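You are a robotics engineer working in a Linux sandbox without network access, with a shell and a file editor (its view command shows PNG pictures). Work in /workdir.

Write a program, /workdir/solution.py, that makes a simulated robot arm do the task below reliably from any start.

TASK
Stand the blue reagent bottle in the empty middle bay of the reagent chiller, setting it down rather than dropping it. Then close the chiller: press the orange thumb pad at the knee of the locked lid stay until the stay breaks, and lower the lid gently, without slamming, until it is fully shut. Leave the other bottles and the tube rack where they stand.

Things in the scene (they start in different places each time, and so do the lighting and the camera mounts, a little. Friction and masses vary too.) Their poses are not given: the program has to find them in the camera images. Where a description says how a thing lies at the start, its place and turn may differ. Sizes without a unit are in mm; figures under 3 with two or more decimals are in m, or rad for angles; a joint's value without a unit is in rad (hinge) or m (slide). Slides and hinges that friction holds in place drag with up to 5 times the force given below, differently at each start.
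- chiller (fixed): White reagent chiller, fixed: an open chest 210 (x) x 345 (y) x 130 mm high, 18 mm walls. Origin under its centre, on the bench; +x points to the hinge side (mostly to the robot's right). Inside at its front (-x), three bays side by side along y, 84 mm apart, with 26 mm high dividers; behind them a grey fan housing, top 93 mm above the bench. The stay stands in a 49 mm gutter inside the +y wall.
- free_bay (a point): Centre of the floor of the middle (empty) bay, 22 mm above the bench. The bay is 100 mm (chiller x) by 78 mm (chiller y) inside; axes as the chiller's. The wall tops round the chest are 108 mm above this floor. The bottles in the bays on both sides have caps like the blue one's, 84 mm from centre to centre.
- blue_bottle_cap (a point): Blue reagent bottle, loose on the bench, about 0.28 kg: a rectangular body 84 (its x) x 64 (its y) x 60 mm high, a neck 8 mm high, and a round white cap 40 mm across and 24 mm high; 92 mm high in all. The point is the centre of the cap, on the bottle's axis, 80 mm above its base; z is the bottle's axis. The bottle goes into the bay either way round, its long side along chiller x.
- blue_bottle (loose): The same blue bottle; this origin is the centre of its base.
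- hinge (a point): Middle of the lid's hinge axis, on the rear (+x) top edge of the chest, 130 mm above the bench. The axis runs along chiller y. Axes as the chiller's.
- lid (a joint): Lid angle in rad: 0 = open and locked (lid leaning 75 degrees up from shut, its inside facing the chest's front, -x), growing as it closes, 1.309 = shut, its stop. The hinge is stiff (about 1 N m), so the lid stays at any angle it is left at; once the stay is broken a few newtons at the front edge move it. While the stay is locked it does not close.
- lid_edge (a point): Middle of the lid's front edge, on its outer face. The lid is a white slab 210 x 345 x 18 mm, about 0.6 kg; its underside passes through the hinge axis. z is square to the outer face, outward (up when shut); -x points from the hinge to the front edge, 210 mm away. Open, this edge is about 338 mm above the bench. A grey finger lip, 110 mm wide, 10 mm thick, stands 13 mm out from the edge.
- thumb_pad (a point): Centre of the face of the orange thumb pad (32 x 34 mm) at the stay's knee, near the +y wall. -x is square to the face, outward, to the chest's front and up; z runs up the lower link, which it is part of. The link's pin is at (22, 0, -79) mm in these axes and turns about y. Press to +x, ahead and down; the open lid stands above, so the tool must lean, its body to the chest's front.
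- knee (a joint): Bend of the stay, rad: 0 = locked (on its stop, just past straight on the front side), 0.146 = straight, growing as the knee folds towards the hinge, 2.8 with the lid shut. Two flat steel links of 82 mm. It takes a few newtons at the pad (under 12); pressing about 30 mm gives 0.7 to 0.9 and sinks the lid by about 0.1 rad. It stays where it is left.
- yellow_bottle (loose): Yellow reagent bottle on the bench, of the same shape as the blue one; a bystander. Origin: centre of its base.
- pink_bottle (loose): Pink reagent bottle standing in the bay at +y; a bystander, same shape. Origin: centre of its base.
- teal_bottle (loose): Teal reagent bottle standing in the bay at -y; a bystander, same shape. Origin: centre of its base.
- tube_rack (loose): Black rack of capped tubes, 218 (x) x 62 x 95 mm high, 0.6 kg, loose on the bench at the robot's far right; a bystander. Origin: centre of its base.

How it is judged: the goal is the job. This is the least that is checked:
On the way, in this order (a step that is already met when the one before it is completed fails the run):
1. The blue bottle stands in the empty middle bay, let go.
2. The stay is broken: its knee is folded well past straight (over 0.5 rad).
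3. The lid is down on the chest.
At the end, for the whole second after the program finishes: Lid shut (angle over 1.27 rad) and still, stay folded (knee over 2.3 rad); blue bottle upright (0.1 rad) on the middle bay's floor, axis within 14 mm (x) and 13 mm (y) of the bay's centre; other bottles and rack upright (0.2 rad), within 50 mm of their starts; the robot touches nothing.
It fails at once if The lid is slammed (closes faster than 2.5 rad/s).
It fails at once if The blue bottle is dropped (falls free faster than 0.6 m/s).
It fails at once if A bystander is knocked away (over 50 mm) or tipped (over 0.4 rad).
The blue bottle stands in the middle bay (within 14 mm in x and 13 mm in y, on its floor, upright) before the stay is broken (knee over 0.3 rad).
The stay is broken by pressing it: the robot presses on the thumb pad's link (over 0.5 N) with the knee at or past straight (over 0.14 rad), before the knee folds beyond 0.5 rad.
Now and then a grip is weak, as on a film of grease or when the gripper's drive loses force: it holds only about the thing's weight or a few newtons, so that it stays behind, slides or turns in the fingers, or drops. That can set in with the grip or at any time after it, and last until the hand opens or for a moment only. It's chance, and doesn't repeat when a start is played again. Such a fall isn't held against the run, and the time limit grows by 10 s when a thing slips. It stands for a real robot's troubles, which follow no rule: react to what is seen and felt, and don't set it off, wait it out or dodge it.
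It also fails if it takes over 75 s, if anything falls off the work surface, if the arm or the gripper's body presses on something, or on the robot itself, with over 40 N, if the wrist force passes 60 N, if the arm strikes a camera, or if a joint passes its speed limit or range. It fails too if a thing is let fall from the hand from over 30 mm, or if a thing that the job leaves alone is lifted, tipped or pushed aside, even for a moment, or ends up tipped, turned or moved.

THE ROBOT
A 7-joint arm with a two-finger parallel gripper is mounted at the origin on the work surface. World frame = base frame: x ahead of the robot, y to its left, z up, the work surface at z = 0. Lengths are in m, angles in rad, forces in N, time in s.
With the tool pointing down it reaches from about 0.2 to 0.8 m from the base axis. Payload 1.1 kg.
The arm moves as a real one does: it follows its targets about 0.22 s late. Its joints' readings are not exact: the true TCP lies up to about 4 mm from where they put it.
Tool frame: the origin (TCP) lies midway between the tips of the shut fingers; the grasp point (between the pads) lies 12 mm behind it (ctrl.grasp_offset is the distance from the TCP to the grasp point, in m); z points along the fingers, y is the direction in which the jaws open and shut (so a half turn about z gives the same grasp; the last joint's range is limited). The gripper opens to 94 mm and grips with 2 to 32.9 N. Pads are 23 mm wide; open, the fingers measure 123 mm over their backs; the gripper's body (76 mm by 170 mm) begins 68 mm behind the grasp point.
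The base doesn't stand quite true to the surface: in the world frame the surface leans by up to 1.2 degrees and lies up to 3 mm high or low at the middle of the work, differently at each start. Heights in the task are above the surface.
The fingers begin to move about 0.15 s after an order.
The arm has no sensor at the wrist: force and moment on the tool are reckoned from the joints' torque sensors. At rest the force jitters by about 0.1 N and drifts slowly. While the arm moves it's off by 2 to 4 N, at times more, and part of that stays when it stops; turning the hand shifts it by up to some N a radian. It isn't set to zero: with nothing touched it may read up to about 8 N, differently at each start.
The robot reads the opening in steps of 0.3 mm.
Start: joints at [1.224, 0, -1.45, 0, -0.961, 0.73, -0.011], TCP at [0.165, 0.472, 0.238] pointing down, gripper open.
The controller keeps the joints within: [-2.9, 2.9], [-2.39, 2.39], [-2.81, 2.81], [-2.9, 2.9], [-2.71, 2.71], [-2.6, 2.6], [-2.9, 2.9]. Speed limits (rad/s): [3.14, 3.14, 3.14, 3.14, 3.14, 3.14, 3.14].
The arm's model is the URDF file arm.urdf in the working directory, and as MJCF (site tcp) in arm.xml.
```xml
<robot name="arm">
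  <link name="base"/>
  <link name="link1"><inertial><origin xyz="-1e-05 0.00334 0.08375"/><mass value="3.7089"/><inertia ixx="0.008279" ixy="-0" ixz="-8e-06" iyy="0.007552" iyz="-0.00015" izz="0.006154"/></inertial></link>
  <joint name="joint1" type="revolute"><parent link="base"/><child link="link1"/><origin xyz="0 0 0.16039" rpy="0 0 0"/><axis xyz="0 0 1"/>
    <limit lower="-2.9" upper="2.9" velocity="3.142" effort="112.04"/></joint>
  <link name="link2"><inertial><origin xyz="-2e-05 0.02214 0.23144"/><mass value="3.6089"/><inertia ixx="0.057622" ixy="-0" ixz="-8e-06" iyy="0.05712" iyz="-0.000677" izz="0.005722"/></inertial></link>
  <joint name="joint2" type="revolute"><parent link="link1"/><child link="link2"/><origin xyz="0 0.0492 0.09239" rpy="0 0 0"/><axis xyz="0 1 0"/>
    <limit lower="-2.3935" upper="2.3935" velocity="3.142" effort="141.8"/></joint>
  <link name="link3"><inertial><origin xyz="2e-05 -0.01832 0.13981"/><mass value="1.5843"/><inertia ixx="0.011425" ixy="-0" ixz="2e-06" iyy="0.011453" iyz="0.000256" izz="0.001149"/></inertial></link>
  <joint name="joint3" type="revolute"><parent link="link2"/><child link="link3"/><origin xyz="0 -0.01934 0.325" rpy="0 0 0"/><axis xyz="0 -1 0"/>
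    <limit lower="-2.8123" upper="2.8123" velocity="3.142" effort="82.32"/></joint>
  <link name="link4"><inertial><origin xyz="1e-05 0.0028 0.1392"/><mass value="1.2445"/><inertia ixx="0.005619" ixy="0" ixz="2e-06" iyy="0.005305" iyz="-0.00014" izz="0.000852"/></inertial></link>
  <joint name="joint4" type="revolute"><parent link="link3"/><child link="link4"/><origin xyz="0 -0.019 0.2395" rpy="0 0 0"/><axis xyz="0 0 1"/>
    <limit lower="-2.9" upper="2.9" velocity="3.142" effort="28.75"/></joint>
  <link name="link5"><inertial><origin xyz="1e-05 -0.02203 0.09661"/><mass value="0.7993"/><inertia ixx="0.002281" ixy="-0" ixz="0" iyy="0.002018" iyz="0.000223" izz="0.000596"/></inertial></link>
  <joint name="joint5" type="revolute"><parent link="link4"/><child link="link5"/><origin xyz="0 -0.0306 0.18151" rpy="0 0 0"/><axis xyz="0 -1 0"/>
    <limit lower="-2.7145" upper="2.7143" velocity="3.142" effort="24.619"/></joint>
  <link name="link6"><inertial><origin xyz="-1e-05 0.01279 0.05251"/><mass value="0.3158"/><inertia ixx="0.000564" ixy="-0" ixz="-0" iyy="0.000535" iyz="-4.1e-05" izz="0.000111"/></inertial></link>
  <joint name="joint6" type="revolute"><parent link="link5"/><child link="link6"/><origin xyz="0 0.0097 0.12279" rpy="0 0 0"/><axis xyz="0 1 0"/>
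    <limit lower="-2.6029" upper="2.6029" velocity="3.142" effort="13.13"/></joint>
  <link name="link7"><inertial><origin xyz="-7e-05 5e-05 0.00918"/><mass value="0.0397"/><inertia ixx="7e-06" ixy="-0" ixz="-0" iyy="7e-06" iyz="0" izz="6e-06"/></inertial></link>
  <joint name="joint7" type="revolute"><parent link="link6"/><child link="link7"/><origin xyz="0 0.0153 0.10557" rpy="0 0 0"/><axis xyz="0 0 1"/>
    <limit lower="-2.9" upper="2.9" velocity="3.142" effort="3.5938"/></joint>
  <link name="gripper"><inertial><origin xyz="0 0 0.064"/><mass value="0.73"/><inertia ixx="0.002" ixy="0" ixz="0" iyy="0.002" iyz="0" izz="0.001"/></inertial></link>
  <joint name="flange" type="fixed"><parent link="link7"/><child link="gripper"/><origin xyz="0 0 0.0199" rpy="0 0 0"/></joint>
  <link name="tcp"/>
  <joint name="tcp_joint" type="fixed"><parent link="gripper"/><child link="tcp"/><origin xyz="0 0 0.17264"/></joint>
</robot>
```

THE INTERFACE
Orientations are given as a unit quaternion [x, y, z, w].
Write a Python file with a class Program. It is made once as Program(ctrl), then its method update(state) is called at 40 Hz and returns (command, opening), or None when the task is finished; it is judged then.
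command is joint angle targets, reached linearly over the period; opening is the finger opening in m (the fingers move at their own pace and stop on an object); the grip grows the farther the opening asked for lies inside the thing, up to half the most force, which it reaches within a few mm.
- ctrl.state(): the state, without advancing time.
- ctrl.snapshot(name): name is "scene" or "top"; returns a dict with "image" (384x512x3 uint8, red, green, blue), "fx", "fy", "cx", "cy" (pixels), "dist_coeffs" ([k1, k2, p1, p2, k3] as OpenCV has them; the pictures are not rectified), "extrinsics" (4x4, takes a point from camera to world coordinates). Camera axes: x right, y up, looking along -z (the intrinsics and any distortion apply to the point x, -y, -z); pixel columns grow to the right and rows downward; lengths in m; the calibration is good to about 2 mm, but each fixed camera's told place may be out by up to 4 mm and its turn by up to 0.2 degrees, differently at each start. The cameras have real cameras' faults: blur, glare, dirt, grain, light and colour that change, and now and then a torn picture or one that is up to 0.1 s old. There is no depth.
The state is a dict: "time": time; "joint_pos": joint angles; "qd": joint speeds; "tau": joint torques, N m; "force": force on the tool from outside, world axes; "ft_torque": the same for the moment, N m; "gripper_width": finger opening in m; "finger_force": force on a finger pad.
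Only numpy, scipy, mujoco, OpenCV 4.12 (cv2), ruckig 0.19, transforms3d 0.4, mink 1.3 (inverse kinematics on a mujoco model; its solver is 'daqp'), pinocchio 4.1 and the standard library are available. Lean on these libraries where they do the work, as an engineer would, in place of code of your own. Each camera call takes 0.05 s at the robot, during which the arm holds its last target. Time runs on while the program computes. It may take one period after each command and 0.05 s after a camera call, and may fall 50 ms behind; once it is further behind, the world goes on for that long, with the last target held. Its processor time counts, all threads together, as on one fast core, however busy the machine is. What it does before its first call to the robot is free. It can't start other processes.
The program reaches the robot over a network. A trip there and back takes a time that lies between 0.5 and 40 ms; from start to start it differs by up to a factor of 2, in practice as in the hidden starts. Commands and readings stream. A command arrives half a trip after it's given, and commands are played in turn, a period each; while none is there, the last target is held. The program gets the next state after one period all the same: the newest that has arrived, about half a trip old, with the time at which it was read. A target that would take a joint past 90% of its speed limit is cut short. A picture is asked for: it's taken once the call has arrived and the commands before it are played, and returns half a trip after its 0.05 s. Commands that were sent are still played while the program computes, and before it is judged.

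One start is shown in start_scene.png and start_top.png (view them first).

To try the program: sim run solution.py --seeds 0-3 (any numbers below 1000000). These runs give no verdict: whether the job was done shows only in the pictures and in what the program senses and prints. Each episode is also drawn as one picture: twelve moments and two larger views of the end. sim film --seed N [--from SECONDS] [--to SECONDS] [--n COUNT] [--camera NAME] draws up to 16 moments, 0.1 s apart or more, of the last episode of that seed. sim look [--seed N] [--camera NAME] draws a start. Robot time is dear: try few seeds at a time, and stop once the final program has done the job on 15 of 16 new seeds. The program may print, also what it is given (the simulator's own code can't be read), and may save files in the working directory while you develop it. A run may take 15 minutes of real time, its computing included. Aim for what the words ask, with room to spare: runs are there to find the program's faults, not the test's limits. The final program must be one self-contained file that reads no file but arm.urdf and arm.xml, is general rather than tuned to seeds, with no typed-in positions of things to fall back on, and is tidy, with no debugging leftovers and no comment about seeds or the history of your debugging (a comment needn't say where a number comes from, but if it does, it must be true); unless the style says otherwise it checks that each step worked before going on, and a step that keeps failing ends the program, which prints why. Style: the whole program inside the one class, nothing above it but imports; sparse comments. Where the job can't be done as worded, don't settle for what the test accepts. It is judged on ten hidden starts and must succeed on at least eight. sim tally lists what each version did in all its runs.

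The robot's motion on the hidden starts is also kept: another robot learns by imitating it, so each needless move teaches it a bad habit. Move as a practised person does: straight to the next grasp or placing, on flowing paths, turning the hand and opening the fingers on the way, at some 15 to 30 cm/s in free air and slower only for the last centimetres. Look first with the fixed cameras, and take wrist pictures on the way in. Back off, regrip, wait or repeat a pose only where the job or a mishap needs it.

```bash
cd /workdir; ls -la; cat arm.xml; sim --help; nproc
```

View /workdir/start_scene.png

View /workdir/start_top.png

```text
total 460
drwxr-xr-x  3 agent agent   4096 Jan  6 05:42 .
drwxr-xr-x 23 root  root    4096 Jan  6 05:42 ..
-rw-r--r--  1 agent agent   3451 Jan  1  1970 arm.urdf
-rw-r--r--  1 agent agent   2389 Jan  1  1970 arm.xml
drwxr-xr-x  2 agent agent   4096 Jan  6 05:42 pics
-rw-r--r--  1 agent agent 203963 Jan  1  1970 start_scene.png
-rw-r--r--  1 agent agent 244056 Jan  1  1970 start_top.png
<mujoco model="arm">
  <compiler angle="radian" eulerseq="XYZ"/>
  <worldbody>
    <body name="link1" pos="0 0 0.16039" euler="0 0 0">
      <joint name="joint1" axis="0 0 1" range="-2.9 2.9" armature="2.5"/>
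      <inertial pos="-1e-05 0.00334 0.08375" mass="3.7089" fullinertia="0.008279 0.007552 0.006154 -0 -8e-06 -0.00015"/>
      <body name="link2" pos="0 0.0492 0.09239" euler="0 0 0">
        <joint name="joint2" axis="0 1 0" range="-2.3935 2.3935" armature="4.04"/>
        <inertial pos="-2e-05 0.02214 0.23144" mass="3.6089" fullinertia="0.057622 0.05712 0.005722 -0 -8e-06 -0.000677"/>
        <body name="link3" pos="0 -0.01934 0.325" euler="0 0 0">
          <joint name="joint3" axis="0 -1 0" range="-2.8123 2.8123" armature="1.55"/>
          <inertial pos="2e-05 -0.01832 0.13981" mass="1.5843" fullinertia="0.011425 0.011453 0.001149 -0 2e-06 0.000256"/>
          <body name="link4" pos="0 -0.019 0.2395" euler="0 0 0">
            <joint name="joint4" axis="0 0 1" range="-2.9 2.9" armature="0.352"/>
            <inertial pos="1e-05 0.0028 0.1392" mass="1.2445" fullinertia="0.005619 0.005305 0.000852 0 2e-06 -0.00014"/>
            <body name="link5" pos="0 -0.0306 0.18151" euler="0 0 0">
              <joint name="joint5" axis="0 -1 0" range="-2.7145 2.7143" armature="0.211"/>
              <inertial pos="1e-05 -0.02203 0.09661" mass="0.7993" fullinertia="0.002281 0.002018 0.000596 -0 0 0.000223"/>
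              <body name="link6" pos="0 0.0097 0.12279" euler="0 0 0">
                <joint name="joint6" axis="0 1 0" range="-2.6029 2.6029" armature="0.103"/>
                <inertial pos="-1e-05 0.01279 0.05251" mass="0.3158" fullinertia="0.000564 0.000535 0.000111 -0 -0 -4.1e-05"/>
                <body name="link7" pos="0 0.0153 0.10557" euler="0 0 0">
                  <joint name="joint7" axis="0 0 1" range="-2.9 2.9" armature="0.00653"/>
                  <inertial pos="-7e-05 5e-05 0.00918" mass="0.0397" fullinertia="7e-06 7e-06 6e-06 -0 -0 0"/>
                  <body name="gripper" pos="0 0 0.0199" euler="0 0 0">
                    <inertial pos="0 0 0.064" mass="0.73" diaginertia="0.002 0.002 0.001"/>
                    <site name="tcp" pos="0 0 0.17264"/>
                  </body>
                </body>
              </body>
            </body>
          </body>
        </body>
      </body>
    </body>
  </worldbody>
</mujoco>usage: sim [-h] {run,look,film,tally} ...

positional arguments:
  {run,look,film,tally}

options:
  -h, --help            show this help message and exit
4
```

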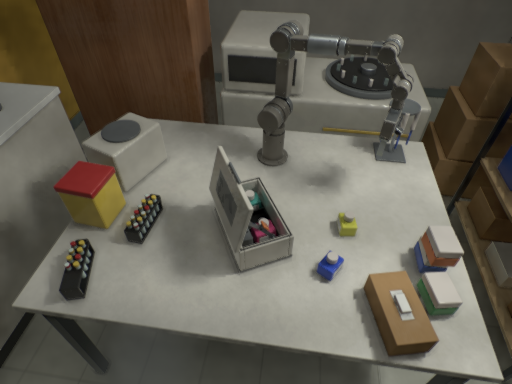

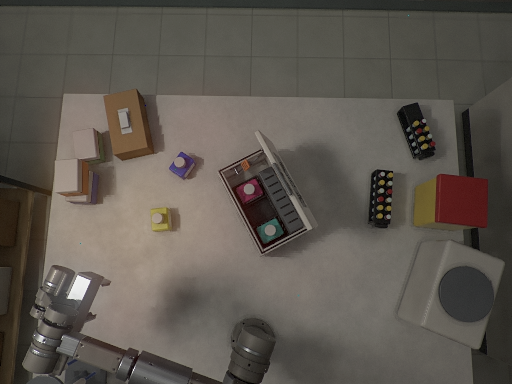

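```bash
cd /workdir; for c in run look film tally; do sim $c --help; done; ls pics; sim look --seed 1; sim look --seed 2 --camera top; ls -la pics; python -c "import matplotlib; print(matplotlib.__version__)"; python --version
```

```text
usage: sim run [-h] [--seeds SEEDS] [--film] program

positional arguments:
  program

options:
  -h, --help     show this help message and exit
  --seeds SEEDS
  --film
usage: sim look [-h] [--seed SEED] [--camera CAMERA]

options:
  -h, --help       show this help message and exit
  --seed SEED
  --camera CAMERA
usage: sim film [-h] [--seed SEED] [--from START] [--to STOP] [--n N]
                [--camera CAMERA]

options:
  -h, --help       show this help message and exit
  --seed SEED
  --from START
  --to STOP
  --n N
  --camera CAMERA
usage: sim tally [-h] [program]

positional arguments:
  program

options:
  -h, --help  show this help message and exit
picture: /workdir/pics/look_1.png
picture: /workdir/pics/look_2.png
total 576
drwxr-xr-x 2 agent agent   4096 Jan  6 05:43 .
drwxr-xr-x 3 agent agent   4096 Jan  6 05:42 ..
-rw-r--r-- 1 agent agent 233899 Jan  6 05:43 look_1.png
-rw-r--r-- 1 agent agent 340133 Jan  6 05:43 look_2.png
Python 3.13.15
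Traceback (most recent call last):
  File "<string>", line 1, in <module>
    import matplotlib; print(matplotlib.__version__)
    ^^^^^^^^^^^^^^^^^
ModuleNotFoundError: No module named 'matplotlib'
```

View /workdir/pics/look_1.png

View /workdir/pics/look_2.png

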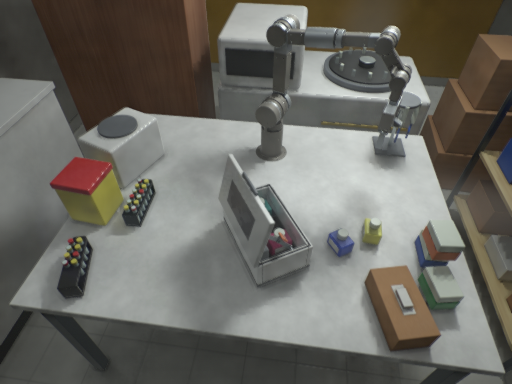

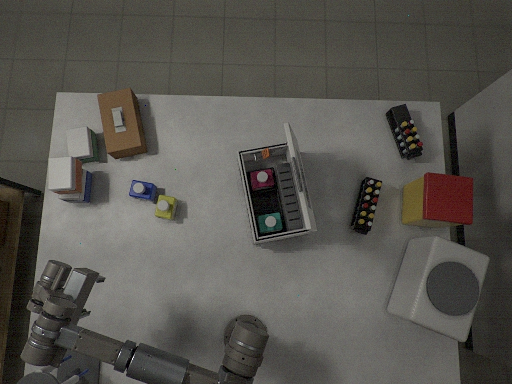

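```bash
cd /workdir; mkdir -p data dev; cat > dev/grab.py <<'E'
import numpy as np, pickle, os, time
class Program:
    def __init__(s, ctrl):
        s.c=ctrl
        d={'top':[], 'scene':[]}
        st=ctrl.state()
        for i in range(4):
            for n in d: d[n].append(ctrl.snapshot(n))
        d['state']=st
        tag='%.5f'%abs(d['top'][0]['extrinsics'][0,3])
        pickle.dump(d,open('/workdir/data/g_%s.pkl'%tag,'wb'))
        print('TAG',tag, ctrl.grasp_offset, st, ctrl.state()['time'], [a for a in dir(ctrl) if a[0]!='_'])
        for n in ('top','scene'): print({k:v for k,v in d[n][0].items() if k!='image'})
    def update(s, st): return None
E
time sim run dev/grab.py --seeds 0-11 > dev/grab.log; head -60 dev/grab.log; ls data pics
```

```text
seed 0: ran (1.71 s)
  peaks (forces smoothed over 0.04 s; joint_speed as a share of its limit): {'wrist_N': 0.02, 'joint_speed': 0.0}
  printed:
    TAG 0.29013 0.0115 {'time': 0.0, 'joint_pos': array([ 1.22449373e+00,  9.80419651e-04, -1.45151616e+00,  9.80919271e-05,
           -9.61323435e-01,  7.29577246e-01, -1.04841008e-02]), 'qd': array([-0.00198823, -0.00079325, -0.00145816,  0.00015618,  0.0007885 ,
            0.00323808,  0.00064422]), 'tau': array([  0.25757371, -21.49888386,  16.19853652,  -0.25544515,
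             0.86858105,   0.48858787,   0.10515239]), 'force': array([ 1.27349134,  1.18036351, -1.89626761]), 'ft_torque': array([ 0.25245664, -0.14392494,  0.079069  ]), 'finger_force': 0.0, 'gripper_width': 0.09407499999999999} 0.4083 ['MotionError', 'grasp_offset', 'snapshot', 'state']
    {'fx': 369.616, 'fy': 369.728, 'cx': 258.42266666666666, 'cy': 193.20133333333334, 'dist_coeffs': array([ 5.900e-03, -4.444e-02, -1.500e-04, -7.000e-05,  3.001e-02]), 'extrinsics': array([[-0.00588245,  0.98446222, -0.17549795,  0.29012822],
           [-0.99993807, -0.00744889, -0.00826831, -0.04946851],
           [-0.0094471 ,  0.17543844,  0.98444507,  1.42042398],
           [ 0.        ,  0.        ,  0.        ,  1.        ]])}
    {'fx': 340.856, 'fy': 340.856, 'cx': 255.56799999999998, 'cy': 191.656, 'dist_coeffs': array([0., 0., 0., 0., 0.]), 'extrinsics': array([[-0.16716138, -0.71138378,  0.68263474,  1.37398967],
           [ 0.9857925 , -0.13214018,  0.10369243,  0.1109405 ],
           [ 0.01643836,  0.69026958,  0.72336553,  1.1325551 ],
           [ 0.        ,  0.        ,  0.        ,  1.        ]])}
seed 1: ran (1.72 s)
  peaks (forces smoothed over 0.04 s; joint_speed as a share of its limit): {'wrist_N': 0.02, 'joint_speed': 0.0}
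  printed:
    TAG 0.29762 0.0115 {'time': 0.0, 'joint_pos': array([ 1.22451385e+00,  9.77983375e-04, -1.45152649e+00,  9.54591050e-05,
           -9.61321828e-01,  7.29615521e-01, -1.05047242e-02]), 'qd': array([-2.17214551e-03, -6.83422462e-05,  1.98584182e-03,  1.79119803e-03,
            2.48861974e-03,  2.45766107e-03,  4.41534805e-04]), 'tau': array([ -0.12612153, -15.42674422,  16.41970024,  -0.33453736,
             1.88629065,  -0.26638787,   0.11179968]), 'force': array([-0.17434397, -2.02883316, -0.51335715]), 'ft_torque': array([-0.01495087, -0.02799192,  0.09113326]), 'finger_force': 0.0, 'gripper_width': 0.09407499999999999} 0.4167 ['MotionError', 'grasp_offset', 'snapshot', 'state']
    {'fx': 369.616, 'fy': 369.728, 'cx': 258.42266666666666, 'cy': 193.20133333333334, 'dist_coeffs': array([ 5.900e-03, -4.444e-02, -1.500e-04, -7.000e-05,  3.001e-02]), 'extrinsics': array([[-2.02894377e-02,  9.85916059e-01, -1.66005610e-01,
             2.97621157e-01],
           [-9.99793818e-01, -2.01426864e-02,  2.56772246e-03,
            -2.25749335e-02],
           [-8.12240141e-04,  1.66023480e-01,  9.86121465e-01,
             1.44457090e+00],
           [ 0.00000000e+00,  0.00000000e+00,  0.00000000e+00,
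             1.00000000e+00]])}
    {'fx': 340.856, 'fy': 340.856, 'cx': 255.56799999999998, 'cy': 191.656, 'dist_coeffs': array([0., 0., 0., 0., 0.]), 'extrinsics': array([[-0.13410948, -0.69243115,  0.70891025,  1.393909  ],
           [ 0.99094679, -0.09822059,  0.09152691,  0.10047621],
           [ 0.0062535 ,  0.71476696,  0.69933474,  1.07876152],
           [ 0.        ,  0.        ,  0.        ,  1.        ]])}
seed 2: ran (1.72 s)
  peaks (forces smoothed over 0.04 s; joint_speed as a share of its limit): {'wrist_N': 0.02, 'joint_speed': 0.0}
  printed:
    TAG 0.27814 0.0115 {'time': 0.0, 'joint_pos': array([ 1.22451482e+00,  9.92636864e-04, -1.45152499e+00,  9.54791914e-05,
           -9.61331535e-01,  7.29609554e-01, -1.04976414e-02]), 'qd': array([ 0.00131996,  0.00081486,  0.00098863, -0.00113707,  0.00064269,
           -0.00042497,  0.000115  ]), 'tau': array([-6.45433579e-02, -1.68780719e+01,  1.67241289e+01, -3.39124675e-01,
            1.51047819e+00, -4.77975023e-03,  1.37016141e-03]), 'force': array([-0.10654565, -0.03022625, -1.86778668]), 'ft_torque': array([-0.05975568, -0.12940513,  0.00342109]), 'finger_force': 0.0, 'gripper_width': 0.09407499999999999} 0.4167 ['MotionError', 'grasp_offset', 'snapshot', 'state']
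    {'fx': 369.616, 'fy': 369.728, 'cx': 258.42266666666666, 'cy': 193.20133333333334, 'dist_coeffs': array([ 5.900e-03, -4.444e-02, -1.500e-04, -7.000e-05,  3.001e-02]), 'extrinsics': array([[ 0.01223522,  0.9833522 , -0.18129739,  0.27814407],
           [-0.99984622,  0.01430948,  0.01013755, -0.02677987],
           [ 0.01256305,  0.18114548,  0.98337607,  1.44455178],
           [ 0.        ,  0.        ,  0.        ,  1.        ]])}
    {'fx': 340.856, 'fy': 340.856, 'cx': 255.56799999999998, 'cy': 191.656, 'dist_coeffs': array([0., 0., 0., 0., 0.]), 'extrinsics': array([[-0.16558588, -0.71038804,  0.6840542 ,  1.38900155],
           [ 0.98618457, -0.11602799,  0.11822651,  0.11396175],
           [-0.00461727,  0.69418034,  0.71978631,  1.12000473],
           [ 0.        ,  0.        ,  0.        ,  1.        ]])}
seed 3: ran (1.71 s)
  peaks (forces smoothed over 0.04 s; joint_speed as a share of its limit): {'wrist_N': 0.02, 'joint_speed': 0.0}
  printed:
    TAG 0.26892 0.0115 {'time': 0.0, 'joint_pos': array([ 1.22449228e+00,  9.89321081e-04, -1.45153383e+00,  8.28242106e-05,
           -9.61306111e-01,  7.29597485e-01, -1.04940729e-02]), 'qd': array([ 3.67077465e-04,  1.16168421e-03, -5.39092961e-04, -1.20053770e-03,
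            9.65419906e-05, -1.41024266e-03,  3.08492136e-04]), 'tau': array([  0.57112031, -15.39099242,  15.01313853,  -0.25586165,
             1.04867161,   0.13493347,   0.04365479]), 'force': array([0.83184622, 0.59553851, 1.2474357 ]), 'ft_torque': array([-0.00744023, -0.02888195,  0.01170739]), 'finger_force': 0.0, 'gripper_width': 0.09407499999999999} 0.4083 ['MotionError', 'grasp_offset', 'snapshot', 'state']
    {'fx': 369.616, 'fy': 369.728, 'cx': 258.42266666666666, 'cy': 193.20133333333334, 'dist_coeffs': array([ 5.900e-03, -4.444e-02, -1.500e-04, -7.000e-05,  3.001e-02]), 'extrinsics': array([[ 0.02327653,  0.98498736, -0.17104999,  0.26892265],
           [-0.99965604,  0.02086361, -0.01589086, -0.03114997],
           [-0.01208357,  0.17136104,  0.9851342 ,  1.43823446],
           [ 0.        ,  0.        ,  0.        ,  1.        ]])}
data:
g_0.25998.pkl
g_0.26892.pkl
g_0.27037.pkl
g_0.27814.pkl
g_0.28498.pkl
g_0.29013.pkl
g_0.29285.pkl
g_0.29762.pkl
g_0.30210.pkl
g_0.31404.pkl
g_0.33003.pkl
g_0.33265.pkl

pics:
look_1.png
look_2.png

real	0m14.235s
user	0m0.020s
sys	0m0.016s
```

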